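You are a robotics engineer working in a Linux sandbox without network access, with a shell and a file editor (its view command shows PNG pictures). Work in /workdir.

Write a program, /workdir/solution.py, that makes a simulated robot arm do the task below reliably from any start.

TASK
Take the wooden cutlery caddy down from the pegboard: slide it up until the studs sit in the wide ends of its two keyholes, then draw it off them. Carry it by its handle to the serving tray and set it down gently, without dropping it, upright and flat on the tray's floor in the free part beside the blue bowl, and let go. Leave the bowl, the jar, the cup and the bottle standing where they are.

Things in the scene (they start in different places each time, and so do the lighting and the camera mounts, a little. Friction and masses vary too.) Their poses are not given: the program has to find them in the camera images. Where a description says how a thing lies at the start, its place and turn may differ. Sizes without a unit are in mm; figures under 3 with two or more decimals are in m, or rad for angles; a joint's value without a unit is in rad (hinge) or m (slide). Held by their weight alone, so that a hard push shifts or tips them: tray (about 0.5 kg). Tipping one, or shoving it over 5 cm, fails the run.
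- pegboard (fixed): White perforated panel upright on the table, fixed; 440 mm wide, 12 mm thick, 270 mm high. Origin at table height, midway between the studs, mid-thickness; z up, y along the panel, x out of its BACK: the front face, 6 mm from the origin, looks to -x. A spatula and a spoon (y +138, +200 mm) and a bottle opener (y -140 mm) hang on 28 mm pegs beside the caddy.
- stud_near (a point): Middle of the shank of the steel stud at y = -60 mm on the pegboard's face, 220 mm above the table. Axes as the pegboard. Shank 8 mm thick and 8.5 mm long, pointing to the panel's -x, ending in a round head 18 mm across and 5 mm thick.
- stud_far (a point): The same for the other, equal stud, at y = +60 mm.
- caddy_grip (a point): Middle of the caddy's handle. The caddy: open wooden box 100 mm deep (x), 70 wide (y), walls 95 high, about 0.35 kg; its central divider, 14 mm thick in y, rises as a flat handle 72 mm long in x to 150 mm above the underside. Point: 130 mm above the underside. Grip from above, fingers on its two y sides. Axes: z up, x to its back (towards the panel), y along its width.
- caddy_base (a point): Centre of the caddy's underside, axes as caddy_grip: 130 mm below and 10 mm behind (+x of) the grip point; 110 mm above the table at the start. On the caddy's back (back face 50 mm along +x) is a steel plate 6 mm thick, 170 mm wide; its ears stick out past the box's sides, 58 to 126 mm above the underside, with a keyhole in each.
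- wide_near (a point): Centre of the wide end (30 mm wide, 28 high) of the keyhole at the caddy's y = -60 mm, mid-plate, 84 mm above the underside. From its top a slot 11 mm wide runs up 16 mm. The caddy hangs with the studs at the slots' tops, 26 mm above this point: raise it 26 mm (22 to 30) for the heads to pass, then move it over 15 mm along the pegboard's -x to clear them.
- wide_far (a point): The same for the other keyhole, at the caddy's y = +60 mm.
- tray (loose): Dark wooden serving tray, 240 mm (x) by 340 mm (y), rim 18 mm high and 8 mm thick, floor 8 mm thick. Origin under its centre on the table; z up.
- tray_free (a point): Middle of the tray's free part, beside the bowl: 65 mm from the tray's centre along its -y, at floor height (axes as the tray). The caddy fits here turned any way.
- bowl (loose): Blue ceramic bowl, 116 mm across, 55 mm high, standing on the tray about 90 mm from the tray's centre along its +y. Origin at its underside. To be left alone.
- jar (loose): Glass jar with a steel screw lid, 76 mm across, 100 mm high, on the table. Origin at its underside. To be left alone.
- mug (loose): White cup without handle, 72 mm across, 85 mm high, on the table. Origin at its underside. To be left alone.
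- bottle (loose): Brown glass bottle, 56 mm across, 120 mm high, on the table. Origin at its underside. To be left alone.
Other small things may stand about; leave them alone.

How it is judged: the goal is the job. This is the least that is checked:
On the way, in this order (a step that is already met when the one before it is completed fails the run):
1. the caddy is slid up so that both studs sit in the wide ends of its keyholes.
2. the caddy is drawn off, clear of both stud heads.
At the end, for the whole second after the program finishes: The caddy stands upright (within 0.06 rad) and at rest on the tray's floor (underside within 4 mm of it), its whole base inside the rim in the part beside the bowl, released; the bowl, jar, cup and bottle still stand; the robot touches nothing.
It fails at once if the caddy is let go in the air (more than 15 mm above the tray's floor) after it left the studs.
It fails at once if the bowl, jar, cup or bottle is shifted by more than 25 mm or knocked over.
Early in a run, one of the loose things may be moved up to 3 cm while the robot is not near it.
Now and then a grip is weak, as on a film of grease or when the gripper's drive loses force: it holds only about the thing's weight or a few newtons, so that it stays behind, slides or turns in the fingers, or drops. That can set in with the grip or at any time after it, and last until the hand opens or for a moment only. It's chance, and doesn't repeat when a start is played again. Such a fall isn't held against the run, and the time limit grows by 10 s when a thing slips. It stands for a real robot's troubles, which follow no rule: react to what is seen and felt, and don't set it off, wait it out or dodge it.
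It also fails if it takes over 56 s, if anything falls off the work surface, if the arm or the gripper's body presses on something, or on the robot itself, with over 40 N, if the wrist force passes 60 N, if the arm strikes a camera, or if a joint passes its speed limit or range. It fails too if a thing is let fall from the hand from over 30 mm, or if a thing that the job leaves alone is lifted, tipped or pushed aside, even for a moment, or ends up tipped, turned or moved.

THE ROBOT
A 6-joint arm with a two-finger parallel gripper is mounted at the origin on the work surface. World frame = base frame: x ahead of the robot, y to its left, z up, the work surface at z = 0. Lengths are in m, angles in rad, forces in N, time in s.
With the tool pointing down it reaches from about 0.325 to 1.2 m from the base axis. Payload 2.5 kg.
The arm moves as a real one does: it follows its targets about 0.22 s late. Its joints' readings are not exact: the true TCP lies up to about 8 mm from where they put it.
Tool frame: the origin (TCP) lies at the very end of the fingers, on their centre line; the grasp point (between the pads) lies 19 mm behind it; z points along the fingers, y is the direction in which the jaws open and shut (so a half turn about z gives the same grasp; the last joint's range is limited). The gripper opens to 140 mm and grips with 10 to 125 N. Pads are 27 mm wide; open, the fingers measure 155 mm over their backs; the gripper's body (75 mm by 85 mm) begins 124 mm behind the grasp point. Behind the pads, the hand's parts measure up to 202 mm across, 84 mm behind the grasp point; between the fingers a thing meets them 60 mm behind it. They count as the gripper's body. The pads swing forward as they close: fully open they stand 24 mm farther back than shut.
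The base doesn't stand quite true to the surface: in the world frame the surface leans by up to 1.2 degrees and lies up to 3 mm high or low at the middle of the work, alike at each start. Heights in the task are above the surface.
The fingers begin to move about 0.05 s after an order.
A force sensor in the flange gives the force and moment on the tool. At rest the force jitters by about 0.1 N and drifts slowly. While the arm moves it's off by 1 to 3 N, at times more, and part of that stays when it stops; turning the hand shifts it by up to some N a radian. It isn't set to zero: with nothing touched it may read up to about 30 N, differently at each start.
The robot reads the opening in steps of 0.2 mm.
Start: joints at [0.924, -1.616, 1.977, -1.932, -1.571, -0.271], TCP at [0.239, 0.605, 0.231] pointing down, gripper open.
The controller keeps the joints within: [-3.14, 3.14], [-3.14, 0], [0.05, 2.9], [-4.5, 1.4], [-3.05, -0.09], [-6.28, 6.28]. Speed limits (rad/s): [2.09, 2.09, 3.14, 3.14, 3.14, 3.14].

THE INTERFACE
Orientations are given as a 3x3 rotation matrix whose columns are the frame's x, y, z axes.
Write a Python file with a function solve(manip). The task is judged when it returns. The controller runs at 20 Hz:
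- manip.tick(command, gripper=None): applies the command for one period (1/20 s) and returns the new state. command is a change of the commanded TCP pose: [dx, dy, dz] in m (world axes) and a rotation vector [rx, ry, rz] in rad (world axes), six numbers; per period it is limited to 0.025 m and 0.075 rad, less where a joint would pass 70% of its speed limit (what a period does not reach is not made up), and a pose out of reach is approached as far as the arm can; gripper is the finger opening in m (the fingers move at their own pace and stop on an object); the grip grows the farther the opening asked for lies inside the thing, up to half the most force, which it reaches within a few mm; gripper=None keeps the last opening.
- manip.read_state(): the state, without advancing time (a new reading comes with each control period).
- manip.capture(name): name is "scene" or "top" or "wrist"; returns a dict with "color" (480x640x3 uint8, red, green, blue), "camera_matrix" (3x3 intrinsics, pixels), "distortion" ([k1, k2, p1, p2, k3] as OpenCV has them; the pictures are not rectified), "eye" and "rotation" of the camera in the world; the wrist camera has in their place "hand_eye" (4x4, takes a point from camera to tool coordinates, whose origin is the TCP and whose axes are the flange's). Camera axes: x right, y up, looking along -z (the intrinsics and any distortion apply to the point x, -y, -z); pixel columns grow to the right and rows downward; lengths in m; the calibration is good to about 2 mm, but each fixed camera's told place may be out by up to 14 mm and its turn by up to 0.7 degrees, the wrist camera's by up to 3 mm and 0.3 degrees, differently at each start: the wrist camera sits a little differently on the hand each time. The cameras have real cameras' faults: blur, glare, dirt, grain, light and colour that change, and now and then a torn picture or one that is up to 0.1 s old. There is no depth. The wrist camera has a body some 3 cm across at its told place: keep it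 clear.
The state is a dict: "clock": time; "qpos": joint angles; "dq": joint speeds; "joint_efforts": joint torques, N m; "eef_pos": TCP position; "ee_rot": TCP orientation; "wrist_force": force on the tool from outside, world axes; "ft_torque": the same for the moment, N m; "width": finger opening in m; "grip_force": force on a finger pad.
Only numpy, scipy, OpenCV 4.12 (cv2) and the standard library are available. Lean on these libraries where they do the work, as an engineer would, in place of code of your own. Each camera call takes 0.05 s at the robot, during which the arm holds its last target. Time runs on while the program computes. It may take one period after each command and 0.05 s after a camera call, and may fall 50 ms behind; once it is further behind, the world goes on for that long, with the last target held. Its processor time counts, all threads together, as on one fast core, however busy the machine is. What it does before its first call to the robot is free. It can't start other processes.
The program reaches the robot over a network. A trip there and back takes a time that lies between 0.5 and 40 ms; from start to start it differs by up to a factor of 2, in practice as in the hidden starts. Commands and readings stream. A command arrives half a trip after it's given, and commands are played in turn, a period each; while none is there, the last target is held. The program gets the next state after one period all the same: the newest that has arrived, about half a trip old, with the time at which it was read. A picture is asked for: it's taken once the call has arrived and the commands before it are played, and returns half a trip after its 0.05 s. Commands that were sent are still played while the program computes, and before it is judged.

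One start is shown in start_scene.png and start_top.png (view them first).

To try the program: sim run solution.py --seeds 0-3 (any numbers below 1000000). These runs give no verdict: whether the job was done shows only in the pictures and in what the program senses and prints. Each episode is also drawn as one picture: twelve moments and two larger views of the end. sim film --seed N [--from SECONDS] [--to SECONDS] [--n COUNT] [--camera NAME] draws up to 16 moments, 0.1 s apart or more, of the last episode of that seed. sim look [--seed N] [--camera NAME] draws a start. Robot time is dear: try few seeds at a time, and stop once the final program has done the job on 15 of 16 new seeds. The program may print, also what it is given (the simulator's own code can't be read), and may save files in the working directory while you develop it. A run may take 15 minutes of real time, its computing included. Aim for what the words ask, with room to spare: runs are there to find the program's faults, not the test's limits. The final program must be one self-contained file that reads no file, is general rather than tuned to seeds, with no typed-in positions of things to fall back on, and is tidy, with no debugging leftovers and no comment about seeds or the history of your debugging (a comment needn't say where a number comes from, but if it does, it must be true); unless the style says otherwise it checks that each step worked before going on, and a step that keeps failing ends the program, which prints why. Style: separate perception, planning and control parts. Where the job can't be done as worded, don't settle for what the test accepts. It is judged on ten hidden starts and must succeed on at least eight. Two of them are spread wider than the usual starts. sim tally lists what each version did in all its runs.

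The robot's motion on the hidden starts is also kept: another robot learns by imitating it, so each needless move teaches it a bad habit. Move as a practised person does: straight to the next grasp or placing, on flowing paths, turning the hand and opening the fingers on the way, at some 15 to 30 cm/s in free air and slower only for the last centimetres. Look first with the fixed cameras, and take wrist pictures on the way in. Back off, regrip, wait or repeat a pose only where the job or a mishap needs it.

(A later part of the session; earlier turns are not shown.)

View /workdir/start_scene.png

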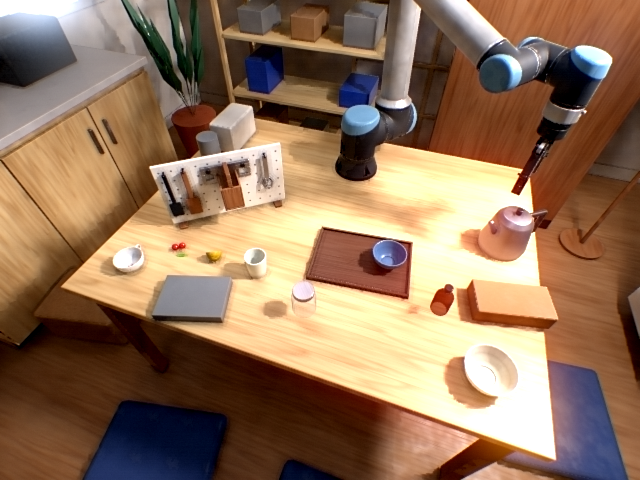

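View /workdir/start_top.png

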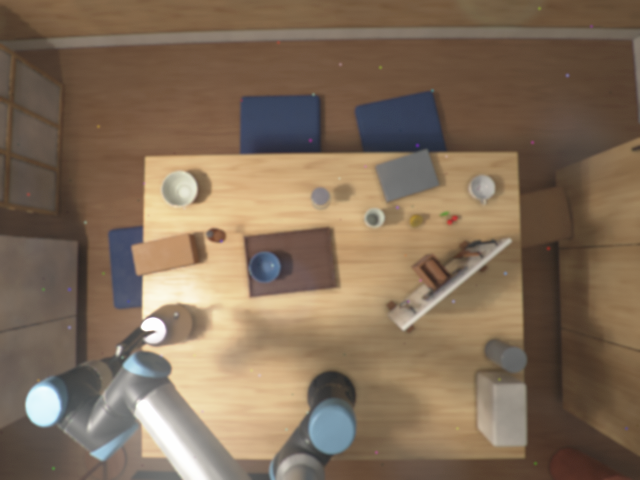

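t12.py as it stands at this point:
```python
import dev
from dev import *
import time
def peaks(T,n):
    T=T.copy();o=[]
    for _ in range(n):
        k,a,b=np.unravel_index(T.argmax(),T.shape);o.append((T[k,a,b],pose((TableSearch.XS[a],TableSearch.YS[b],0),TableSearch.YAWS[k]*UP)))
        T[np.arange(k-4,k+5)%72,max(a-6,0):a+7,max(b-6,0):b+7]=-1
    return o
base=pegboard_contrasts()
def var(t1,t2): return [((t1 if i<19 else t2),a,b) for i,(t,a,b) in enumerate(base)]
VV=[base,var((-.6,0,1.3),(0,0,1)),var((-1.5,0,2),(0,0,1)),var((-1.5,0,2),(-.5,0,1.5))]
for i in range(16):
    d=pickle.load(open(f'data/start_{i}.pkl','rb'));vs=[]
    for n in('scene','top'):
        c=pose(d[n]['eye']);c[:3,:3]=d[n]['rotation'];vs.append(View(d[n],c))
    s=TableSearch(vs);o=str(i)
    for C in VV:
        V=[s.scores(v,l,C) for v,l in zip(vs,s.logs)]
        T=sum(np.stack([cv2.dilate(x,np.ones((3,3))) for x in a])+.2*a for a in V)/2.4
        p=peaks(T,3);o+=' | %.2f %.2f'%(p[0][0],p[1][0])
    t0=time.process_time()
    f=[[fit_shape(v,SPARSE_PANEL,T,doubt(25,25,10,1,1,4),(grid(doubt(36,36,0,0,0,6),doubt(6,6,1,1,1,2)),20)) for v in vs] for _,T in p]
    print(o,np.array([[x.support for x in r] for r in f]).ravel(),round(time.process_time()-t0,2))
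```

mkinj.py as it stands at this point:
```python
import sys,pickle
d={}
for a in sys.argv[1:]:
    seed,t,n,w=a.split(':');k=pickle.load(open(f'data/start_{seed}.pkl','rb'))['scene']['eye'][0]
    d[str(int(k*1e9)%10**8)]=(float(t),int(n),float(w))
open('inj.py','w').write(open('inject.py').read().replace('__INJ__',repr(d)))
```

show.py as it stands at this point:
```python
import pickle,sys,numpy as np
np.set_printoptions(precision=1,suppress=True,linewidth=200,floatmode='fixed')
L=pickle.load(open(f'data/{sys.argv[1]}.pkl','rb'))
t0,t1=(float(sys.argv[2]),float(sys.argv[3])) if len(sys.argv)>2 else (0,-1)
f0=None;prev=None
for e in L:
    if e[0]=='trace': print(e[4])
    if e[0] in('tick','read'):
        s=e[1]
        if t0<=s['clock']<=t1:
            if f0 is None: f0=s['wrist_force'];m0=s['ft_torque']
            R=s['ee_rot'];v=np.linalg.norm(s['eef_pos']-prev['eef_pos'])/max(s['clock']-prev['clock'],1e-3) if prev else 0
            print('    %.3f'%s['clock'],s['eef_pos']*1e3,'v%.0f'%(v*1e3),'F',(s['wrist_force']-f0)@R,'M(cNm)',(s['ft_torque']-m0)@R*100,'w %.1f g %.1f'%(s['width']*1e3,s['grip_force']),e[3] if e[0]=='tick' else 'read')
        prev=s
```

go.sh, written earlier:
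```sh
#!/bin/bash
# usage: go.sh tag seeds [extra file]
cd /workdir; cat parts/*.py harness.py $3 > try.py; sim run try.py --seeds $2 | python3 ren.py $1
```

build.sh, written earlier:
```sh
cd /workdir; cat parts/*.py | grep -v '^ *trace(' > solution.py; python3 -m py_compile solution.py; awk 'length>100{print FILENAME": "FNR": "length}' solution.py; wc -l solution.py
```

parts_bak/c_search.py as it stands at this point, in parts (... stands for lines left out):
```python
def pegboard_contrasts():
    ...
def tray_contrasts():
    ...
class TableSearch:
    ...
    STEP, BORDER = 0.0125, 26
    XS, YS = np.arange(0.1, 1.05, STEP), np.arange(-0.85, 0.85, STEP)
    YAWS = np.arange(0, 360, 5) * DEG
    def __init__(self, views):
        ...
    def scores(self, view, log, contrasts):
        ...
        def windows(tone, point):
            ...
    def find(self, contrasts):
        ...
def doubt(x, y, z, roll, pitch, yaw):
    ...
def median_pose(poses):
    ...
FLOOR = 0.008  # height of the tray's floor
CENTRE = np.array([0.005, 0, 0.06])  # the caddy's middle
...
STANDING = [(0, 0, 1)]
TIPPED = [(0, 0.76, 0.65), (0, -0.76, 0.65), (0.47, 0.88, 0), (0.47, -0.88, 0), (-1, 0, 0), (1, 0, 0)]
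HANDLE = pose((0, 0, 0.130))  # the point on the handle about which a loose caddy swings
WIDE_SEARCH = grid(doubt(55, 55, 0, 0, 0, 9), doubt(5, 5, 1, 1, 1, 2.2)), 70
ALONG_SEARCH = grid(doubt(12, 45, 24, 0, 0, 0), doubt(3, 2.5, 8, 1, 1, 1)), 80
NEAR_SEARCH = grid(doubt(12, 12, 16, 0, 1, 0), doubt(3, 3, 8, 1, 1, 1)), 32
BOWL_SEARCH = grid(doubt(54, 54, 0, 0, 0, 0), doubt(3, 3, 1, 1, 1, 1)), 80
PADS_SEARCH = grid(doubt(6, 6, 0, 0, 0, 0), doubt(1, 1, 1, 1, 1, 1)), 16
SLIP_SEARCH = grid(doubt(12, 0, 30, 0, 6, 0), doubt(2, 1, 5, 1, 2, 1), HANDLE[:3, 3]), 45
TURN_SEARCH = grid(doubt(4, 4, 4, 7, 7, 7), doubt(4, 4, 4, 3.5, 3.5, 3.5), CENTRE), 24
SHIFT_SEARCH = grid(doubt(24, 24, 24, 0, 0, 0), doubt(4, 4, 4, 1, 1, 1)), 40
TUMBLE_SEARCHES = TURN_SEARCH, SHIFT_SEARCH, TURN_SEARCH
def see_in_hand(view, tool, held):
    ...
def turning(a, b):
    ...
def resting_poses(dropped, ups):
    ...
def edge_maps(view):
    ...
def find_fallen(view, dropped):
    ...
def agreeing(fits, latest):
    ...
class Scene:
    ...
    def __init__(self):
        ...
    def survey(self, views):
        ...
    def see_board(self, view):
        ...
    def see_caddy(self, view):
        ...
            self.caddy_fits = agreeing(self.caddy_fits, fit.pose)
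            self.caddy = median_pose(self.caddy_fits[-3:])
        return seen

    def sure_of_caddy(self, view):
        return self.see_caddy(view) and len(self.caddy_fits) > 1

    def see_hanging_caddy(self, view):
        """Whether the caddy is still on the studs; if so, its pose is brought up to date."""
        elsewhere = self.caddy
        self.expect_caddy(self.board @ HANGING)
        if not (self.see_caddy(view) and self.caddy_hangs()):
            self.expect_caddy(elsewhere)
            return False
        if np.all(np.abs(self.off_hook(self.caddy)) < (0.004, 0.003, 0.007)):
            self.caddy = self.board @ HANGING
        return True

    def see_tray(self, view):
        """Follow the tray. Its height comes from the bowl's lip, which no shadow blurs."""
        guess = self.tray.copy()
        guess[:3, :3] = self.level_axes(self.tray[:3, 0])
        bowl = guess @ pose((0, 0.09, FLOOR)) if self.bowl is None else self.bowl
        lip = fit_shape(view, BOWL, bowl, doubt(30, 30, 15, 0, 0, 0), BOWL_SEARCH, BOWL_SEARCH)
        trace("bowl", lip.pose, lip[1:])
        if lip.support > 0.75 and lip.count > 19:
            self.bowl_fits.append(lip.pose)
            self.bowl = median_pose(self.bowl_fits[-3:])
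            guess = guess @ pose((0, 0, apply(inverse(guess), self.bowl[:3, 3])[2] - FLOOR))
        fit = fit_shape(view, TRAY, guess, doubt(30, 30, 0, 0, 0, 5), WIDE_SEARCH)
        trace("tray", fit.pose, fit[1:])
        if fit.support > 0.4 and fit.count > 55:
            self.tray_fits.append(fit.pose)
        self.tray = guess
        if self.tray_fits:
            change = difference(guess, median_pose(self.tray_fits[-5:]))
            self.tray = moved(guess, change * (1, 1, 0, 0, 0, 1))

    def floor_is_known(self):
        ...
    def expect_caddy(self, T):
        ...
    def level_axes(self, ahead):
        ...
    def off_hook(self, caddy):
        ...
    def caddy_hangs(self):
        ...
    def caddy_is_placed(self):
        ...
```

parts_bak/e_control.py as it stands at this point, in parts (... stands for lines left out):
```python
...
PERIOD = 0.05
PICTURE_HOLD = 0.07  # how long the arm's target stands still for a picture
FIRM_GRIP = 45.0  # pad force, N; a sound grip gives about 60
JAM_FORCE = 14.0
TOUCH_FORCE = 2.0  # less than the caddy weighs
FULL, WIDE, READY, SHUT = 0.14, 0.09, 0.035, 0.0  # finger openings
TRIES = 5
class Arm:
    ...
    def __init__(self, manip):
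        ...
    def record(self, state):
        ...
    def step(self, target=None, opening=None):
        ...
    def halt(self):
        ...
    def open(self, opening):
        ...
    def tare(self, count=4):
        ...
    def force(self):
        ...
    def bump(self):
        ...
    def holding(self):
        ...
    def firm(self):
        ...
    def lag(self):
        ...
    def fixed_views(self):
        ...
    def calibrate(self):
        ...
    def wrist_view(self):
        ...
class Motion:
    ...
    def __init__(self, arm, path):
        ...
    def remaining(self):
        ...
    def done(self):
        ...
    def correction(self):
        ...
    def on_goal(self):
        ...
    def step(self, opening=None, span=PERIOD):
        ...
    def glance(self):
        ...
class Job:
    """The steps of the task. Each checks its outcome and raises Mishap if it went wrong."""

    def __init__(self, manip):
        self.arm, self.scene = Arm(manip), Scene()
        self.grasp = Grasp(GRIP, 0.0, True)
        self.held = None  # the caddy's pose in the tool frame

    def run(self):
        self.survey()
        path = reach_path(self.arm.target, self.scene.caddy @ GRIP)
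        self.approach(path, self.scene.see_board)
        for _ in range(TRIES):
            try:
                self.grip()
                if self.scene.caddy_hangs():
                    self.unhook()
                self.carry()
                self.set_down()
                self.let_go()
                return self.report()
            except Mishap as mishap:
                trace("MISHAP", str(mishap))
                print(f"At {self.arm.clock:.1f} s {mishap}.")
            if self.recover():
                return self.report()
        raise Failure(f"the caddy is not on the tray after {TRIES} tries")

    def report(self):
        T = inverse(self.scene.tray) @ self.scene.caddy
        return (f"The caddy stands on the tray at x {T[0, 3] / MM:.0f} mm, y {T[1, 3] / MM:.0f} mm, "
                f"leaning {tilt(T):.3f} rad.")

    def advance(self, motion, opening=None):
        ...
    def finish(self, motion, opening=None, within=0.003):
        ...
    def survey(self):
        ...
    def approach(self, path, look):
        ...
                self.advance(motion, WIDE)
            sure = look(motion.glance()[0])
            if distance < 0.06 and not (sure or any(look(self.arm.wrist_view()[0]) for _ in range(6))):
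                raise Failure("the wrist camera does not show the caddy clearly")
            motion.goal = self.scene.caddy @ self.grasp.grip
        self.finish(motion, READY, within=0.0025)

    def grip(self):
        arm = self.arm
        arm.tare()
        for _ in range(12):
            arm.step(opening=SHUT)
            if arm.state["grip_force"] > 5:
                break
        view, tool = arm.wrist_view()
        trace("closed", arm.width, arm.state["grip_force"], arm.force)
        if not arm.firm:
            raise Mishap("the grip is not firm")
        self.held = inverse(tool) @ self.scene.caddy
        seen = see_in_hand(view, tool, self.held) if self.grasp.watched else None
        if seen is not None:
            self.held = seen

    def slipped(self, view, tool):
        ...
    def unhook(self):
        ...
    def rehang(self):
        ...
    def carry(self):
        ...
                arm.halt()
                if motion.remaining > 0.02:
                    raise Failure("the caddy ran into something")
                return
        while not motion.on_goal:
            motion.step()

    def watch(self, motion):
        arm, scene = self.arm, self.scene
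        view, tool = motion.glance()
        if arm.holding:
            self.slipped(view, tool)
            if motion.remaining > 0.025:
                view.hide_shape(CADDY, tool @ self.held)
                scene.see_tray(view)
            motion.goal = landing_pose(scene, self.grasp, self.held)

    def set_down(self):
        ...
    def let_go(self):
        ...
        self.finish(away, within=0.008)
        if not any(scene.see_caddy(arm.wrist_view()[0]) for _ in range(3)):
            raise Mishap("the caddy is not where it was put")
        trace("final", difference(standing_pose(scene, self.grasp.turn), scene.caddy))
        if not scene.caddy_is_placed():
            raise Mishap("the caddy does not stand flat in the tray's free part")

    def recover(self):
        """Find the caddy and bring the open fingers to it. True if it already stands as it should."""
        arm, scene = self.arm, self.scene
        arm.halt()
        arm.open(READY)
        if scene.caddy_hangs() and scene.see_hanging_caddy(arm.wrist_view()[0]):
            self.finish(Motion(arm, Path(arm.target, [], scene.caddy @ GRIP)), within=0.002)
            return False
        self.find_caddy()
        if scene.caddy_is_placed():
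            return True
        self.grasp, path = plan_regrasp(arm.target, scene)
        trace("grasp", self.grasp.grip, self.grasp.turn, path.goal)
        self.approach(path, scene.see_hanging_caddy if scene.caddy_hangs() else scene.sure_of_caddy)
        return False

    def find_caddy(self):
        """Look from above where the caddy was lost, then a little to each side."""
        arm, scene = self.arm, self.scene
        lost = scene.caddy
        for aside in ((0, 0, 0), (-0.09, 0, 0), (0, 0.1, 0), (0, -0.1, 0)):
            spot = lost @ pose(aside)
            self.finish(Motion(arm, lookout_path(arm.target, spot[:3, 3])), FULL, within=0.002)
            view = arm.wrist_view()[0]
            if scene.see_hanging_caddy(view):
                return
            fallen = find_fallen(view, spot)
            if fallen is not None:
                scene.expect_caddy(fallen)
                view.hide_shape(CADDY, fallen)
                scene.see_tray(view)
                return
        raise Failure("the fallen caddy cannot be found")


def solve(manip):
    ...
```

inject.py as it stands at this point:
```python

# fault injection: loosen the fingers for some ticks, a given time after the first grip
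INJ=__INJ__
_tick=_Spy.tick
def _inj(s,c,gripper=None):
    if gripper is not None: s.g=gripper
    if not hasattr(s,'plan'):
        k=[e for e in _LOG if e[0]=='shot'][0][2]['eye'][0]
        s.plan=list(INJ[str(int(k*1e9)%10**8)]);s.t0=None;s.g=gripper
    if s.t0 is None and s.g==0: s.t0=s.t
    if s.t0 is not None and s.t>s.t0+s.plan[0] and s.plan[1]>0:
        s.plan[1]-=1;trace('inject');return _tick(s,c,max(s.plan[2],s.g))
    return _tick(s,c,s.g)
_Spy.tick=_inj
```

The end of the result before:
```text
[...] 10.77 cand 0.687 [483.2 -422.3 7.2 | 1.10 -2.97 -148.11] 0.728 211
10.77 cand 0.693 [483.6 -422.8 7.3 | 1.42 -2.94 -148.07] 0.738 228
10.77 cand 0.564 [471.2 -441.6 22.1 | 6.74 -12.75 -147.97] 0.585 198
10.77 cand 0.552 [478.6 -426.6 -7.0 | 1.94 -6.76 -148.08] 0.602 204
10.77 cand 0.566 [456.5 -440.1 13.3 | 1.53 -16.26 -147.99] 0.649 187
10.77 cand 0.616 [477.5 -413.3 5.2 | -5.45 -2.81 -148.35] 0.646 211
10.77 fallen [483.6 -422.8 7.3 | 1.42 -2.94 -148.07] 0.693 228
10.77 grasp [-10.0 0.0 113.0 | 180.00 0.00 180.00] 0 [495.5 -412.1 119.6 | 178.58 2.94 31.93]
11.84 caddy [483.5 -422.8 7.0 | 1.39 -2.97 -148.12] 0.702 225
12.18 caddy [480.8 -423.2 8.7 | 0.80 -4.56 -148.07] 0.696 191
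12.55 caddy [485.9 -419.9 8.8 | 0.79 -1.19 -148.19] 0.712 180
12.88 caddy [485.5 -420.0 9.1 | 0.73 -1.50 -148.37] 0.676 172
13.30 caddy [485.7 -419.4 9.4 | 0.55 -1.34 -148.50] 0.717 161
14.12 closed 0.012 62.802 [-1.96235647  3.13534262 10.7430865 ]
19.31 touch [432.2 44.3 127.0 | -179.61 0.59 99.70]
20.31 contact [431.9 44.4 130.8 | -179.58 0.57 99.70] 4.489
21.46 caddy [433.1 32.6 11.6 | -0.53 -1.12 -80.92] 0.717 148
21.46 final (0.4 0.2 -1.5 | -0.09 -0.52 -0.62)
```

```bash
cd /workdir && cat dev.py shots.py harness.py; python3 shots.py g_14 8.7 10.0
```

View /workdir/pics/z.png

```text
import pickle,glob
exec(open('parts/a_head.py').read()+open('parts/b_percep.py').read()+open('parts/c_search.py').read())
def trace(*a): pass
np.set_printoptions(precision=2,suppress=True,linewidth=200)
U=np.array([1e3]*3+[1/DEG]*3)
def tool(s):
    T=np.eye(4);T[:3,:3]=s['ee_rot'];T[:3,3]=s['eef_pos'];return T
def draw(shot,view,items,sc=2):
    im=cv2.resize(shot['color'][...,::-1],None,fx=sc,fy=sc,interpolation=cv2.INTER_CUBIC)
    cs,_=cv2.findContours(cv2.resize(view.hidden,None,fx=sc,fy=sc),cv2.RETR_LIST,cv2.CHAIN_APPROX_SIMPLE)
    cv2.drawContours(im,cs,-1,(255,100,0),1)
    for shape,T in items:
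        s=EdgeScan(view,shape,T,5)
        for p in s.pixels: cv2.circle(im,tuple(np.rint(((p+.5)*sc-.5)*16).astype(int)),20,(0,255,0),-1,cv2.LINE_AA,4)
    return im
def replay(name):
    """yield (time, shot, view, tool, width) for the wrist pictures of a log; also the traces"""
    L=pickle.load(open(f'data/{name}.pkl','rb'));tr=[e for e in L if e[0]=='trace']
    pads=[e for e in tr if e[2]=='pads'][0][3][0];out=[];prev=None
    for i,e in enumerate(L):
        if e[0] in('tick','read'): prev=e[1]
        if e[0]=='shot' and e[1]=='wrist' and e[3]>0.5:
            s1=[x for x in L[i:] if x[0] in('tick','read')][0][1]
            a,b=tool(s1),tool(prev);T=moved(a,difference(a,b)*min(1,.06/max(s1['clock']-prev['clock'],1e-3)))
            v=View(e[2],T@inverse(pads)@e[2]['hand_eye'])
            for h in finger_hulls(s1['width']): v.hide(apply(T,h))
            out.append((e[3],e[2],v,T,s1['width']))
    return out,tr
GRIP0=pose((-0.010,0,0.111),(0,np.pi,0))
import pickle,sys,numpy as np,cv2
L=pickle.load(open(f'data/{sys.argv[1]}.pkl','rb'))
t0,t1=float(sys.argv[2]),float(sys.argv[3])
ims=[]
for e in L:
    if e[0]=='shot' and t0<=e[3]<=t1:
        im=e[2]['color'][...,::-1].copy();cv2.putText(im,'%s %.2f'%(e[1],e[3]),(5,25),0,.8,(255,255,255),2);ims.append(im)
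ims=ims[:12]
while len(ims)%3: ims.append(ims[0]*0)
cv2.imwrite('pics/z.png',np.vstack([np.hstack(ims[i:i+3]) for i in range(0,len(ims),3)]))

# ---- development harness (not part of the solution) ----
import pickle as _pk, traceback as _tb
_LOG=[];_M=[None]
def trace(tag,*a):
    def f(x):
        if isinstance(x,np.ndarray) and x.shape==(4,4):
            e=Rotation.from_matrix(x[:3,:3]).as_euler('xyz')/DEG
            return '[%.1f %.1f %.1f | %.2f %.2f %.2f]'%(*(x[:3,3]*1e3),*e)
        if isinstance(x,np.ndarray) and x.shape==(6,): return '(%.1f %.1f %.1f | %.2f %.2f %.2f)'%(*(x[:3]*1e3),*(x[3:]/DEG))
        if isinstance(x,(float,np.floating)): return '%.3f'%x
        if isinstance(x,tuple): return ' '.join(map(f,x))
        return str(x)
    _LOG.append(('trace',_M[0].t,tag,a,'%.2f %s %s'%(_M[0].t,tag,' '.join(map(f,a)))))
class _Spy:
    def __init__(s,m): s.m=m;s.t=0;_M[0]=s
    def read_state(s):
        r=s.m.read_state();s.t=r['clock'];_LOG.append(('read',r));return r
    def tick(s,c,gripper=None):
        r=s.m.tick(c,gripper);s.t=r['clock'];_LOG.append(('tick',r,np.array(c),gripper));return r
    def capture(s,n):
        r=s.m.capture(n);_LOG.append(('shot',n,r,s.t));return r
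_solve=solve
def solve(manip):
    _LOG.clear()
    try: _solve(_Spy(manip))
    except BaseException: print(_tb.format_exc()[-1500:])
    k=[e for e in _LOG if e[0]=='shot'][0][2]['eye'][0]
    name='/workdir/data/s_%d.pkl'%(int(k*1e9)%10**8)
    _pk.dump(_LOG,open(name,'wb'));print(name)
```

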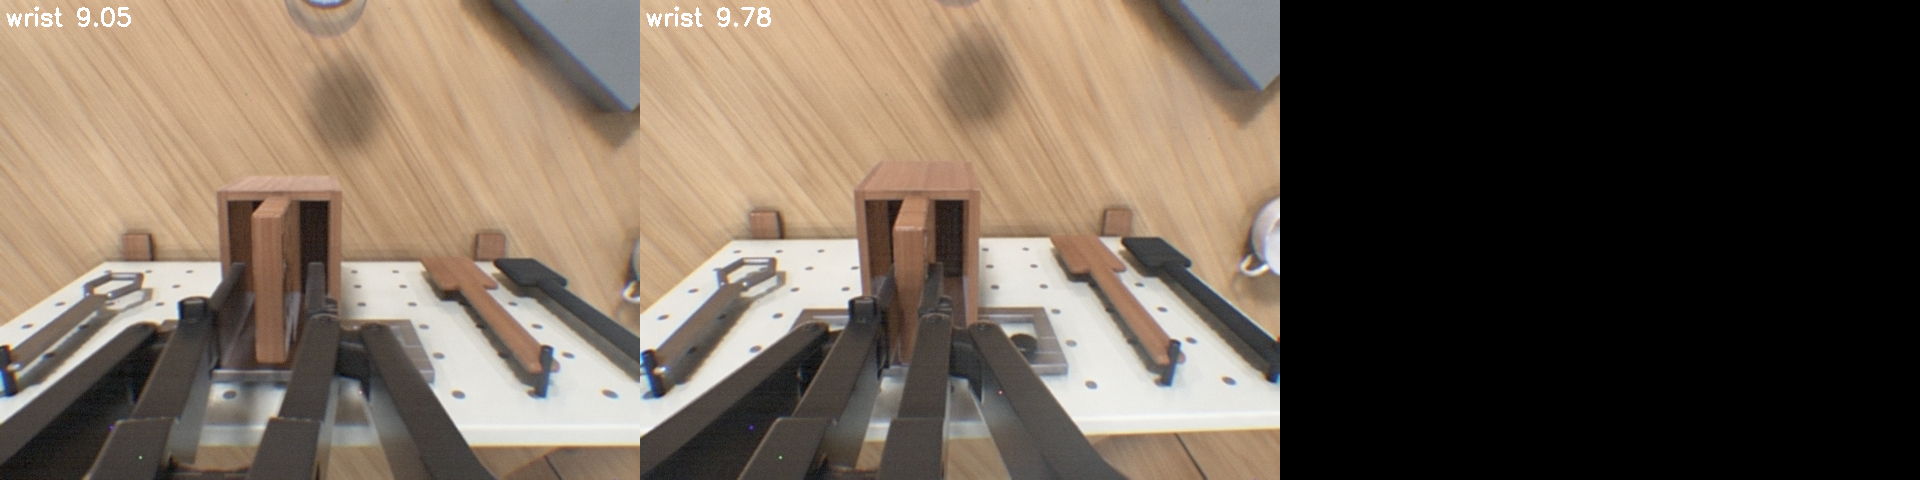

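```bash
cd /workdir && export OMP_NUM_THREADS=1 OPENBLAS_NUM_THREADS=1; ls data | grep -v start | tr '\n' ' '; cat > t12.py <<'E'
exec(open('dev.py').read())
import sys
PERCHED = pose((-0.003,0,0.019))@HANGING
for name in sys.argv[1:]:
    out,tr=replay(name)
    B=[e[3][0] for e in tr if e[2]=='board'][-3:]; B=median_pose(B)
    ts=[e[1] for e in tr if e[2]=='MISHAP']
    tg=[e[1] for e in tr if e[2]=='closed'][0]
    print(name,'mishaps',np.round(ts,1))
    for t,shot,v,T,w in out:
        if w<0.02: continue
        if t<tg-1.5: continue
        r=[]
        for H in (HANGING,PERCHED):
            f=fit_shape(v,LOOSE_CADDY,B@H,doubt(2,2,2,.5,.7,.5))
            r.append('%.2f %3d %s'%(f.support,f.count,difference(B@H,f.pose)*U))
        print('  %.2f w%3.0f'%(t,w*1e3),' | '.join(r))
E
python3 t12.py g_13 g_14 g_15 e_9 e_10 e_11 e_12 f_13
```

```text
a_1.pkl b_1.pkl b_2.pkl b_3.pkl c_4.pkl c_5.pkl c_6.pkl c_7.pkl c_8.pkl c_9.pkl d_4.pkl d_5.pkl d_6.pkl d_7.pkl d_8.pkl e_10.pkl e_11.pkl e_12.pkl e_9.pkl f_13.pkl g_13.pkl g_14.pkl g_15.pkl probe_1.pkl g_13 mishaps [7.]
  4.67 w 90 0.62 182 [-0.43 -0.28 -0.34 -0.07  0.08  0.06] | 0.51 178 [ 0.69  1.68 -6.38  0.25 -0.07 -0.2 ]
  4.96 w 90 0.62 171 [-0.3  -0.43  0.34 -0.12  0.16  0.02] | 0.46 170 [ 0.99  1.96 -6.75  0.25 -0.03 -0.32]
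  5.24 w 90 0.61 166 [-0.33 -0.6   1.72 -0.19  0.2  -0.06] | 0.47 163 [ 1.13  1.41 -7.87  0.12  0.07 -0.45]
  7.16 w 35 0.58 115 [-0.19 -0.69  0.84 -0.31  0.12 -0.02] | 0.41 109 [ 1.32 -1.24 -2.96 -0.55 -0.28 -0.12]
  14.97 w 60 0.00   0 [ 0.  0.  0. -0.  0.  0.] | 0.00   0 [ 0.  0.  0. -0.  0.  0.]
g_14 mishaps [ 8.8 12.2]
  4.61 w 90 0.57 182 [-0.93 -0.12  2.67 -0.06  0.31 -0.05] | 0.47 179 [ 0.42  1.24 -8.34  0.18 -0.01 -0.3 ]
  4.89 w 90 0.58 171 [-0.64  0.02  2.86  0.04  0.21 -0.1 ] | 0.56 170 [  1.05   0.23 -10.13  -0.12   0.09  -0.34]
  5.22 w 90 0.57 163 [-0.39 -0.07  1.65 -0.05  0.17 -0.13] | 0.35 161 [ 1.26 -0.19 -5.32 -0.68 -0.09 -0.19]
  9.05 w 35 0.58 107 [-0.29 -0.59  0.92 -0.06  0.2   0.03] | 0.39  98 [ 0.6  -1.09  1.32  0.33 -0.13  0.09]
  12.38 w 35 0.66 114 [0.09 0.13 0.56 0.01 0.06 0.1 ] | 0.33 109 [ 0.8   1.13 -4.68  0.02 -0.62 -0.39]
  20.05 w 60 0.00   0 [-0.  0.  0. -0.  0. -0.] | 0.00   0 [ 0.  0.  0. -0.  0. -0.]
g_15 mishaps [7.9 9.4]
  5.00 w 90 0.58 180 [-0.24 -0.39  0.59 -0.06  0.17 -0.02] | 0.49 177 [ 0.82  1.75 -7.12  0.29  0.01 -0.31]
  5.23 w 90 0.65 174 [-0.25 -0.51 -0.86 -0.1   0.14 -0.02] | 0.51 170 [ 1.13  1.5  -8.73  0.13 -0.02 -0.41]
  5.57 w 90 0.66 164 [-0.38 -0.61  0.13 -0.23  0.16 -0.17] | 0.40 160 [ 1.04 -0.41 -2.77  0.15 -0.26  0.15]
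  8.06 w 35 0.21 118 [-0.32 -0.28  1.62  0.45 -0.46 -0.07] | 0.32 116 [-2.3   0.66 -1.88 -0.08  0.29 -0.4 ]
  9.62 w 35 0.30  97 [-0.69 -0.84 -0.05  0.52  0.12  0.03] | 0.26  90 [-0.98 -1.22 -0.    0.26  0.25  0.12]
  10.69 w140 0.18 210 [ 0.96 -0.25 -1.72 -0.35 -0.83  0.22] | 0.23 208 [-1.36  0.11 -0.06 -0.06 -0.59 -0.18]
  11.71 w 90 0.20 174 [ 0.95 -0.24 -0.89 -0.36 -0.72  0.06] | 0.18 171 [-0.96  0.06 -0.23 -0.15  0.65  0.  ]
  12.04 w 90 0.21 166 [ 0.65 -0.86 -0.7   0.11 -0.3   0.15] | 0.13 160 [-0.2   0.41  1.22  0.37 -0.44 -0.11]
  12.43 w 90 0.20 155 [ 0.14 -1.08 -0.75  0.32  0.23  0.09] | 0.17 148 [ 0.74 -1.32 -2.3   0.17 -0.    0.09]
  12.75 w 90 0.20 134 [-0.55 -1.22  1.17  0.25  0.26  0.15] | 0.18 117 [-0.77 -1.51 -0.28  0.12  0.19  0.11]
  13.18 w 90 0.21 105 [-0.65 -1.13  0.47  0.24  0.32  0.1 ] | 0.20  96 [-0.76 -1.48 -0.62  0.07  0.14  0.13]
  21.38 w 60 0.00   0 [ 0.  0. -0. -0. -0. -0.] | 0.00   0 [ 0.  0.  0. -0. -0. -0.]
e_9 mishaps [8.4]
  4.96 w 90 0.61 171 [-0.51 -0.31  0.46 -0.1   0.16  0.  ] | 0.45 169 [ 0.58  1.81 -6.94  0.27  0.05 -0.53]
  5.28 w 90 0.62 163 [-0.54 -0.2   0.51 -0.1   0.28 -0.08] | 0.42 162 [ 0.87  2.08 -3.37  0.03 -0.07 -0.19]
  9.96 w140 0.06 213 [ 0.81  0.41  0.51 -0.08  0.04 -0.  ] | 0.07 208 [ 0.61  1.17  0.32 -0.07  0.12  0.01]
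e_10 mishaps [7.1]
  5.23 w 90 0.62 181 [ 0.13 -0.44 -0.27  0.04 -0.24  0.08] | 0.49 179 [-0.5   1.74 -6.41  0.36  0.53 -0.2 ]
  5.50 w 90 0.60 173 [ 0.25 -0.15  0.09 -0.   -0.18  0.11] | 0.47 168 [-0.19  1.57 -8.03  0.18  0.61 -0.43]
  5.82 w 90 0.59 164 [ 0.27 -0.18  0.34 -0.13 -0.14  0.04] | 0.35 160 [ 1.02 -0.24 -1.97  0.12 -0.28  0.14]
  7.27 w 35 0.53 109 [-0.22 -0.37 -0.39 -0.11  0.12  0.  ] | 0.37 103 [ 0.58 -1.    0.77  0.06 -0.34  0.12]
  15.53 w 60 0.00   0 [-0.  0.  0.  0. -0. -0.] | 0.00   0 [-0. -0.  0.  0. -0. -0.]
e_11 mishaps [9.5]
  4.88 w 90 0.66 170 [-0.42 -0.02  1.16 -0.03  0.12 -0.04] | 0.50 168 [ 0.88  1.31 -8.67  0.04  0.2  -0.3 ]
  5.20 w 90 0.66 165 [-0.51 -0.16  0.87 -0.07  0.21 -0.09] | 0.40 162 [ 0.51 -0.41 -3.64 -0.    0.03  0.1 ]
  11.03 w140 0.05 143 [-0.52  0.09 -0.26 -0.05 -0.21  0.03] | 0.06 127 [-0.03  0.58  0.5  -0.12  0.11 -0.01]
  12.04 w 90 0.07  66 [-0.09 -0.33 -0.21  0.05 -0.01 -0.02] | 0.06  46 [-1.71  0.36 -1.05  0.05 -0.12 -0.12]
  12.38 w 90 0.08  28 [ 0.26 -0.87 -0.35  0.02  0.04 -0.  ] | 0.06  24 [-0.48  0.01 -0.22 -0.01 -0.04 -0.04]
  12.71 w 90 0.04  16 [ 0.77  0.09  0.48 -0.    0.05 -0.  ] | 0.00   0 [-0.  0.  0.  0.  0. -0.]
  13.08 w 90 0.00   0 [ 0.  0.  0.  0.  0. -0.] | 0.00   0 [-0.  0.  0.  0.  0. -0.]
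  13.46 w 90 0.00   0 [ 0.  0.  0.  0.  0. -0.] | 0.00   0 [-0.  0.  0.  0.  0. -0.]
  18.43 w 60 0.00   0 [ 0.  0.  0.  0.  0. -0.] | 0.00   0 [-0.  0.  0.  0.  0. -0.]
e_12 mishaps [8.2]
  4.93 w 90 0.73 182 [-0.59 -0.55  0.07 -0.05  0.14 -0.1 ] | 0.60 178 [ 1.15  0.16 -8.72 -0.19 -0.11 -0.16]
  5.21 w 90 0.76 171 [-0.41 -0.36  0.16 -0.09  0.12 -0.1 ] | 0.62 170 [  1.63  -0.15 -10.18  -0.39  -0.1   -0.29]
  5.53 w 90 0.76 164 [-0.38 -0.33  0.83 -0.16  0.18 -0.14] | 0.45 160 [ 1.56 -0.45 -4.85 -0.86 -0.16 -0.14]
  8.47 w 35 0.06  87 [-0.29 -0.29 -0.21  0.02  0.02 -0.04] | 0.10  85 [-0.98 -1.01  0.04  0.06 -0.13  0.03]
  9.76 w140 0.07 176 [-1.47  1.18 -0.75 -0.11 -0.08  0.09] | 0.08 176 [ 0.76  0.19  0.78 -0.03 -0.18  0.07]
  11.71 w140 0.03 197 [ 1.07  1.52  0.29 -0.11  0.18  0.03] | 0.05 192 [ 0.38  0.82  0.31 -0.05  0.12  0.02]
  14.44 w 90 0.14  26 [ 0.9   0.03  1.15  0.    0.14 -0.  ] | 0.01  19 [-0.02  0.12 -0.06 -0.01 -0.   -0.01]
  14.82 w 90 0.14  20 [ 0.06  0.11  0.13 -0.02 -0.    0.01] | 0.00   0 [-0. -0.  0. -0. -0.  0.]
  15.26 w 90 0.00   0 [-0.  0.  0. -0. -0.  0.] | 0.00   0 [-0. -0.  0. -0. -0.  0.]
  15.64 w 90 0.00   0 [-0.  0.  0. -0. -0.  0.] | 0.00   0 [-0. -0.  0. -0. -0.  0.]
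  16.02 w 90 0.00   0 [-0.  0.  0. -0. -0.  0.] | 0.00   0 [-0. -0.  0. -0. -0.  0.]
  28.09 w 60 0.00   0 [-0.  0.  0. -0. -0.  0.] | 0.00   0 [-0. -0.  0. -0. -0.  0.]
f_13 mishaps [7.2]
  4.63 w 90 0.62 182 [-0.39 -0.24 -0.44 -0.06  0.08  0.05] | 0.50 178 [ 0.74  1.73 -6.37  0.25 -0.09 -0.22]
  4.92 w 90 0.62 171 [-0.3  -0.36  0.33 -0.11  0.15  0.03] | 0.47 170 [ 0.98  2.08 -6.65  0.28 -0.03 -0.3 ]
  5.20 w 90 0.61 166 [-0.32 -0.55  1.69 -0.18  0.21 -0.07] | 0.46 163 [ 1.17  1.51 -7.87  0.14  0.06 -0.44]
  7.44 w 35 0.57 110 [-0.17  0.56  1.07 -0.38  0.18  0.03] | 0.37 104 [ 0.95 -0.35  0.31  0.26 -0.21  0.17]
  15.30 w 60 0.00   0 [-0.  0. -0. -0.  0. -0.] | 0.00   0 [-0. -0.  0. -0.  0. -0.]
```

```bash
cd /workdir && export OMP_NUM_THREADS=1 OPENBLAS_NUM_THREADS=1; python3 - <<'E'
s=open('parts/c_search.py').read()
a=s.index("    def see_hanging_caddy(self"); b=s.index("    def see_tray(self")
print(s[a:b])
s=s[:a]+'''    def see_hanging_caddy(self, view):
        """Whether the caddy is still on the studs: hanging, or else perched on their heads."""
        elsewhere = self.caddy
        self.expect_caddy(self.board @ HANGING)
        fit = fit_shape(view, LOOSE_CADDY, self.caddy, doubt(2, 2, 2, 0.5, 0.7, 0.5))
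        trace('hanging', fit)
        if (fit.support > 0.46 and fit.count > 50) or (self.see_caddy(view) and self.caddy_hangs()):
            return True
        self.expect_caddy(elsewhere)
        return False

'''+s[b:]
open('parts/c_search.py','w').write(s)
s=open('parts/e_control.py').read()
print(s[s.index("    def run(self):"):s.index("    def report(")])
print(s[s.index("    def grip(self):"):s.index("    def watch(")])
print(s[s.index("    def recover(self):"):s.index("    def find_caddy(")])
E
```

```text
    def see_hanging_caddy(self, view):
        """Whether the caddy is still on the studs; if so, its pose is brought up to date."""
        elsewhere = self.caddy
        self.expect_caddy(self.board @ HANGING)
        if not (self.see_caddy(view) and self.caddy_hangs()):
            self.expect_caddy(elsewhere)
            return False
        if np.all(np.abs(self.off_hook(self.caddy)) < (0.004, 0.003, 0.007)):
            self.caddy = self.board @ HANGING
        return True


    def run(self):
        self.survey()
        path = reach_path(self.arm.target, self.scene.caddy @ GRIP)
        self.approach(path, self.scene.see_board)
        for _ in range(TRIES):
            try:
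                self.grip()
                if self.scene.caddy_hangs():
                    self.unhook()
                self.carry()
                self.set_down()
                self.let_go()
                return self.report()
            except Mishap as mishap:
                trace("MISHAP", str(mishap))
                print(f"At {self.arm.clock:.1f} s {mishap}.")
            if self.recover():
                return self.report()
        raise Failure(f"the caddy is not on the tray after {TRIES} tries")


    def grip(self):
        arm = self.arm
        arm.tare()
        for _ in range(12):
            arm.step(opening=SHUT)
            if arm.state["grip_force"] > 5:
                break
        view, tool = arm.wrist_view()
        trace("closed", arm.width, arm.state["grip_force"], arm.force)
        if not arm.firm:
            raise Mishap("the grip is not firm")
        self.held = inverse(tool) @ self.scene.caddy
        seen = see_in_hand(view, tool, self.held) if self.grasp.watched else None
        if seen is not None:
            self.held = seen

    def slipped(self, view, tool):
        """Whether the picture shows that the caddy moved in the fingers; keeps track of it."""
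        seen = see_in_hand(view, tool, self.held) if self.grasp.watched else None
        if seen is None:
            return False
        change = difference(self.held @ HANDLE, seen @ HANDLE)
        if np.linalg.norm(change[:3]) < 0.0025 and abs(change[4]) < 2 * DEG:
            return False
        self.held = seen
        return True

    def unhook(self):
        """Raise the caddy until the studs are in the wide ends of the keyholes."""
        arm, scene = self.arm, self.scene
        motion = Motion(arm, lift_path(arm.target, scene, LIFT - scene.off_hook(scene.caddy)[2]))
        while not motion.done and arm.firm and np.linalg.norm(arm.force) < 2 * JAM_FORCE:
            motion.step()
        if not motion.done:
            arm.halt()
        if self.slipped(*arm.wrist_view()) or not motion.done or not arm.firm:
            self.rehang()
            raise Mishap("the caddy did not come up with the hand")
        trace("lifted", arm.force)

    def rehang(self):
        """Take the caddy back to the panel and lower it until it is seen or felt to hang.

        This goes at touching speed, as a loose grip may take hold again at any moment.
        """
        arm, (inwards, _, upwards) = self.arm, self.scene.board[:3, :3].T
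        arm.halt()
        for tick in range(100):
            if tick % 5 == 0:
                self.slipped(*arm.wrist_view())
            depth, _, height = self.scene.off_hook(arm.target @ self.held)
            trace('rehang', depth * 1e3, height * 1e3, arm.force)
            if height < 0.003 or arm.force[2] > 2 * TOUCH_FORCE:
                break
            at_panel = depth > -0.001 or -arm.force @ inwards > 2 * TOUCH_FORCE
            direction = -upwards if at_panel else inwards
            arm.step(shifted(arm.target, TOUCH_SPEED * PERIOD * direction))
        arm.halt()

    def carry(self):
        """Take the caddy to just above the tray's floor, watching both on the way."""
        arm, scene = self.arm, self.scene
        motion = Motion(arm, carry_path(arm.target, scene, self.grasp, self.held))
        last_picture = arm.clock
        while not motion.done:
            if arm.clock - last_picture > (0.35 if arm.firm else 0.15):
                last_picture = arm.clock
                self.watch(motion)
            else:
                motion.step()
            if arm.state["grip_force"] > 5:
                scene.expect_caddy(arm.tool @ self.held)
            if not arm.holding:
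                raise Mishap("the caddy slipped out of the fingers")
            jammed, drawn = arm.bump > JAM_FORCE, -scene.off_hook(scene.caddy)[0]
            if scene.caddy_hangs() and (jammed or (not arm.firm and drawn < 0.003)):
                self.rehang()
                raise Mishap("the caddy did not come off the studs")
            if jammed:
                arm.halt()
                if motion.remaining > 0.02:
                    raise Failure("the caddy ran into something")
                return
        while not motion.on_goal:
            motion.step()


    def recover(self):
        """Find the caddy and bring the open fingers to it. True if it is already in place."""
        arm, scene = self.arm, self.scene
        arm.halt()
        arm.open(READY)
        if scene.caddy_hangs() and scene.see_hanging_caddy(arm.wrist_view()[0]):
            self.grasp = USUAL_GRASP
            self.finish(Motion(arm, Path(arm.target, [], scene.caddy @ GRIP)), within=0.002)
            return False
        self.find_caddy()
        if scene.caddy_is_placed():
            return True
        self.grasp, path = plan_regrasp(arm.target, scene)
        trace("grasp", self.grasp.grip, self.grasp.turn, path.goal)
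        self.approach(path, scene.see_hanging_caddy if scene.caddy_hangs() else scene.sure_of_caddy)
        return False
```

```bash
cd /workdir && export OMP_NUM_THREADS=1 OPENBLAS_NUM_THREADS=1; python3 - <<'E'
s=open('parts/e_control.py').read()
def sub(old,new):
    global s
    assert s.count(old)==1,old
    s=s.replace(old,new)
sub("""                self.grip()
                if self.scene""","""                if not self.arm.holding:
                    self.grip()
                if self.scene""")
sub("""        if not arm.firm:
            raise Mishap("the grip is not firm")
        self.held = inverse(tool) @ self.scene.caddy
""","""        self.held = inverse(tool) @ self.scene.caddy
        if not arm.firm:
            raise Mishap("the grip is not firm")
""")
sub("""        if np.linalg.norm(change[:3]) < 0.0025 and abs(change[4]) < 2 * DEG:
            return False
        self.held = seen
        return True
""","""        slid = np.linalg.norm(change[:3]) > 0.0025 or abs(change[4]) > 2 * DEG
        if slid:
            self.held = seen
        self.scene.expect_caddy(tool @ self.held)
        return slid
""")
sub("""        while not motion.done and arm.firm and np.linalg.norm(arm.force) < 2 * JAM_FORCE:
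            motion.step()
        if not motion.done:
            arm.halt()
        if self.slipped(*arm.wrist_view()) or not motion.done or not arm.firm:
            self.rehang()
            raise Mishap("the caddy did not come up with the hand")
""","""        while not motion.done:
            motion.step()
            if np.linalg.norm(arm.force) > 2 * JAM_FORCE:
                raise Mishap("the caddy stuck on the studs")
        if self.slipped(*arm.wrist_view()) or not arm.firm:
            raise Mishap("the caddy did not come up with the hand")
""")
a=s.index("    def rehang(self):"); b=s.index("    def carry(self):")
s=s[:a]+s[b:]
sub("""                self.rehang()
                raise Mishap("the caddy did not come off""","""                raise Mishap("the caddy did not come off""")
sub("""        arm.halt()
        arm.open(READY)
""","""        arm.halt()
        if arm.holding and scene.caddy_hangs() and not self.rehang() and arm.firm:
            return False  # it is perched on the stud heads, and would fall if let go
        arm.open(READY)
""")
sub('''"""Find the caddy and bring the open fingers to it. True if it is already in place."""''','''"""Get ready to take the caddy again, wherever it is. True if it is already in place."""''')
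sub("    def find_caddy(self):",'''    def rehang(self):
        """Take the caddy back to the panel and lower it into the slots; False if it stays high.

        This goes at touching speed, as a loose grip may take hold again at any moment.
        """
        arm, scene = self.arm, self.scene
        inwards, _, upwards = scene.board[:3, :3].T
        for tick in range(80):
            if tick % 5 == 0:
                self.slipped(*arm.wrist_view())
            depth, _, height = scene.off_hook(arm.target @ self.held)
            trace('rehang', depth * 1e3, height * 1e3, arm.force)
            at_panel = depth > 0.0005 or -arm.force @ inwards > 2 * TOUCH_FORCE
            if height < 0.003 or (at_panel and arm.force[2] > 2 * TOUCH_FORCE):
                break
            direction = -upwards if at_panel else inwards
            arm.step(shifted(arm.target, TOUCH_SPEED * PERIOD * direction))
        arm.halt()
        scene.expect_caddy(arm.target @ self.held)
        return height < 0.01

    def find_caddy(self):''')
open('parts/e_control.py','w').write(s)
s=open('inject.py').read()
s=s.replace("    if s.t0 is not None and s.t>","    if s.t0 is not None and s.g>0.02: s.plan[1]=0\n    if s.t0 is not None and s.t>")
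open('inject.py','w').write(s)
E
bash build.sh; python3 mkinj.py 3:0.75:500:0.014 14:0.6:1:0.0138 15:1.0:5:0.014 && (./go.sh h 14-15 inj.py; ./go.sh h 3 inj.py); for s in 14 15 3; do echo == $s; python3 show.py h_$s | grep -vE "bowl|tray|board|inject|cand" | head -60; done
```

```text
1205 solution.py
seed 14: ran (14.22 s, 0.2 s of it while the program computed)
  peaks (forces smoothed over 0.04 s; joint_speed as a share of its limit): {'wrist_N': 13.53, 'joint_speed': 0.3}
  printed:
    The caddy stands on the tray at (0, -65) mm, leaning 0.003 rad.
    /workdir/data/s_83705273.pkl
seed 15: ran (16.39 s, 0.12 s of it while the program computed)
  peaks (forces smoothed over 0.04 s; joint_speed as a share of its limit): {'wrist_N': 10.85, 'joint_speed': 0.3}
  printed:
    At 7.2 s the caddy did not come off the studs.
    The caddy stands on the tray at (0, -66) mm, leaning 0.016 rad.
    /workdir/data/s_66400344.pkl
seed 14 drawn, picture: /workdir/pics/film_43_14.png
seed 15 drawn, picture: /workdir/pics/film_43_15.png
2 run
seed 3: ran (15.4 s, 0.12 s of it while the program computed)
  peaks (forces smoothed over 0.04 s; joint_speed as a share of its limit): {'wrist_N': 12.2, 'joint_speed': 0.31}
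  printed:
    At 6.8 s the caddy did not come up with the hand.
    The caddy stands on the tray at (1, -65) mm, leaning 0.006 rad.
    /workdir/data/s_85861766.pkl
seed 3 drawn, picture: /workdir/pics/film_44_3.png
1 run
== 14
0.00 pads [-1.5 0.6 -0.2 | 0.00 0.00 -0.02] 0.968 34
0.00 survey 0.990 1.000 [475.0 -375.0 0.0 | 0.00 0.00 -125.00] [550.0 212.5 0.0 | 0.00 0.00 -15.00]
6.03 closed 0.012 61.643 [-0.45810862  2.3560574   6.98476008]
6.03 held (0.0 0.4 1.5 | -0.16 0.17 -0.06) 0.766 77
6.65 held (0.0 0.0 -0.1 | -0.07 0.05 -0.04) 0.773 77
6.65 lifted [ 0.25100206  0.30886888 -3.47032742]
7.23 held (-0.0 0.0 0.0 | -0.03 -0.01 -0.07) 0.778 77
7.61 held (0.0 0.1 0.4 | -0.05 0.18 -0.12) 0.762 77
7.99 held (-0.1 0.1 0.5 | -0.07 0.08 -0.09) 0.690 78
8.37 held (0.0 0.1 0.2 | -0.14 0.07 -0.05) 0.761 77
8.74 held (0.1 -0.0 -0.1 | -0.21 0.35 -0.11) 0.742 78
9.12 held (-0.1 0.1 0.8 | -0.14 0.26 -0.10) 0.719 77
9.50 held (-0.1 0.1 0.4 | -0.12 0.19 -0.08) 0.730 77
9.88 held (-0.1 0.2 0.5 | -0.14 0.12 -0.09) 0.757 77
10.26 held (-0.1 0.1 0.6 | -0.13 0.13 -0.09) 0.765 77
10.31 touch [548.3 124.6 120.3 | 179.87 0.75 77.33]
11.71 contact [548.0 124.5 120.5 | 179.90 0.76 77.33] 8.670
11.83 held (-0.1 0.0 0.4 | -0.17 0.21 -0.06) 0.743 77
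12.87 caddy [548.6 123.9 9.4 | -0.13 -0.41 -102.81] 0.740 158
12.87 final (-0.4 0.4 -0.9 | -0.08 0.15 -0.07)
== 15
0.00 pads [-0.2 -2.8 -1.6 | 0.00 -0.00 -0.01] 0.969 34
0.00 survey 0.994 1.000 [437.5 -437.5 0.0 | 0.00 0.00 -150.00] [425.0 100.0 0.0 | 0.00 0.00 10.00]
6.30 closed 0.012 61.625 [-0.78934483  1.96297274  5.89357587]
6.30 held (-0.1 0.3 1.3 | -0.17 0.25 -0.06) 0.771 77
6.92 held (-0.0 0.0 -0.0 | -0.05 -0.02 -0.03) 0.783 77
6.92 lifted [ 0.18962724  0.24102809 -3.95085976]
7.17 MISHAP the caddy did not come off the studs
7.30 held (-1.1 -0.0 -7.3 | -0.00 -1.25 0.14) 0.806 80
7.30 rehang -2.252 19.078 [ 1.27924815  0.09186206 -0.97062802]
7.35 rehang -1.802 19.078 [1.97165425 0.3605674  0.01901984]
7.40 rehang -1.352 19.078 [1.74394951 0.02120516 0.54597516]
7.45 rehang -0.902 19.078 [1.80749895 0.17925814 0.63341176]
7.50 rehang -0.452 19.078 [3.96959098 2.25837357 3.18160645]
7.63 held (-2.2 -0.0 -1.2 | -0.05 -1.11 -0.14) 0.793 81
7.63 rehang -2.286 18.306 [5.51229988 4.48693108 6.50313409]
7.97 held (-0.1 0.0 0.0 | 0.01 0.25 -0.02) 0.805 81
7.97 lifted [ 1.61641845  1.6433339  -5.00816985]
8.49 held (0.1 0.0 0.1 | -0.00 -0.21 -0.07) 0.798 81
8.87 held (0.1 0.0 0.0 | -0.01 -0.15 -0.05) 0.797 81
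9.24 held (0.1 0.1 0.2 | -0.02 -0.15 -0.02) 0.799 81
9.62 held (0.2 -0.0 -0.3 | -0.03 -0.13 0.00) 0.790 81
10.01 held (0.1 0.1 0.4 | -0.01 -0.11 -0.01) 0.773 81
10.38 held (0.2 0.0 -0.4 | -0.10 -0.08 0.01) 0.813 81
10.76 held (0.1 0.1 -0.5 | -0.23 -0.10 -0.10) 0.764 81
11.13 held (0.2 0.0 0.2 | -0.06 0.11 0.01) 0.726 81
11.51 held (0.1 0.1 1.0 | -0.04 0.05 -0.12) 0.696 81
11.89 held (0.0 0.2 1.5 | -0.04 -0.03 -0.12) 0.707 81
12.28 held (0.1 0.1 1.5 | -0.02 -0.07 -0.12) 0.709 81
12.65 held (0.1 0.2 1.3 | -0.03 -0.07 -0.09) 0.704 81
13.03 held (0.0 0.2 1.8 | -0.02 -0.11 -0.12) 0.686 81
13.12 touch [434.1 29.7 131.2 | -179.80 -1.53 99.79]
13.88 contact [433.9 29.8 130.3 | -179.77 -1.55 99.79] 3.637
14.00 held (-0.0 0.1 2.3 | -0.04 -0.23 -0.12) 0.673 81
15.03 caddy [433.2 30.4 12.5 | -0.80 -1.45 -80.24] 0.710 160
15.03 final (1.0 0.0 -0.1 | -0.36 -0.87 0.02)
== 3
Traceback (most recent call last):
  File "/workdir/show.py", line 3, in <module>
    L=pickle.load(open(f'data/{sys.argv[1]}.pkl','rb'))
ModuleNotFoundError: No module named 'program'
```

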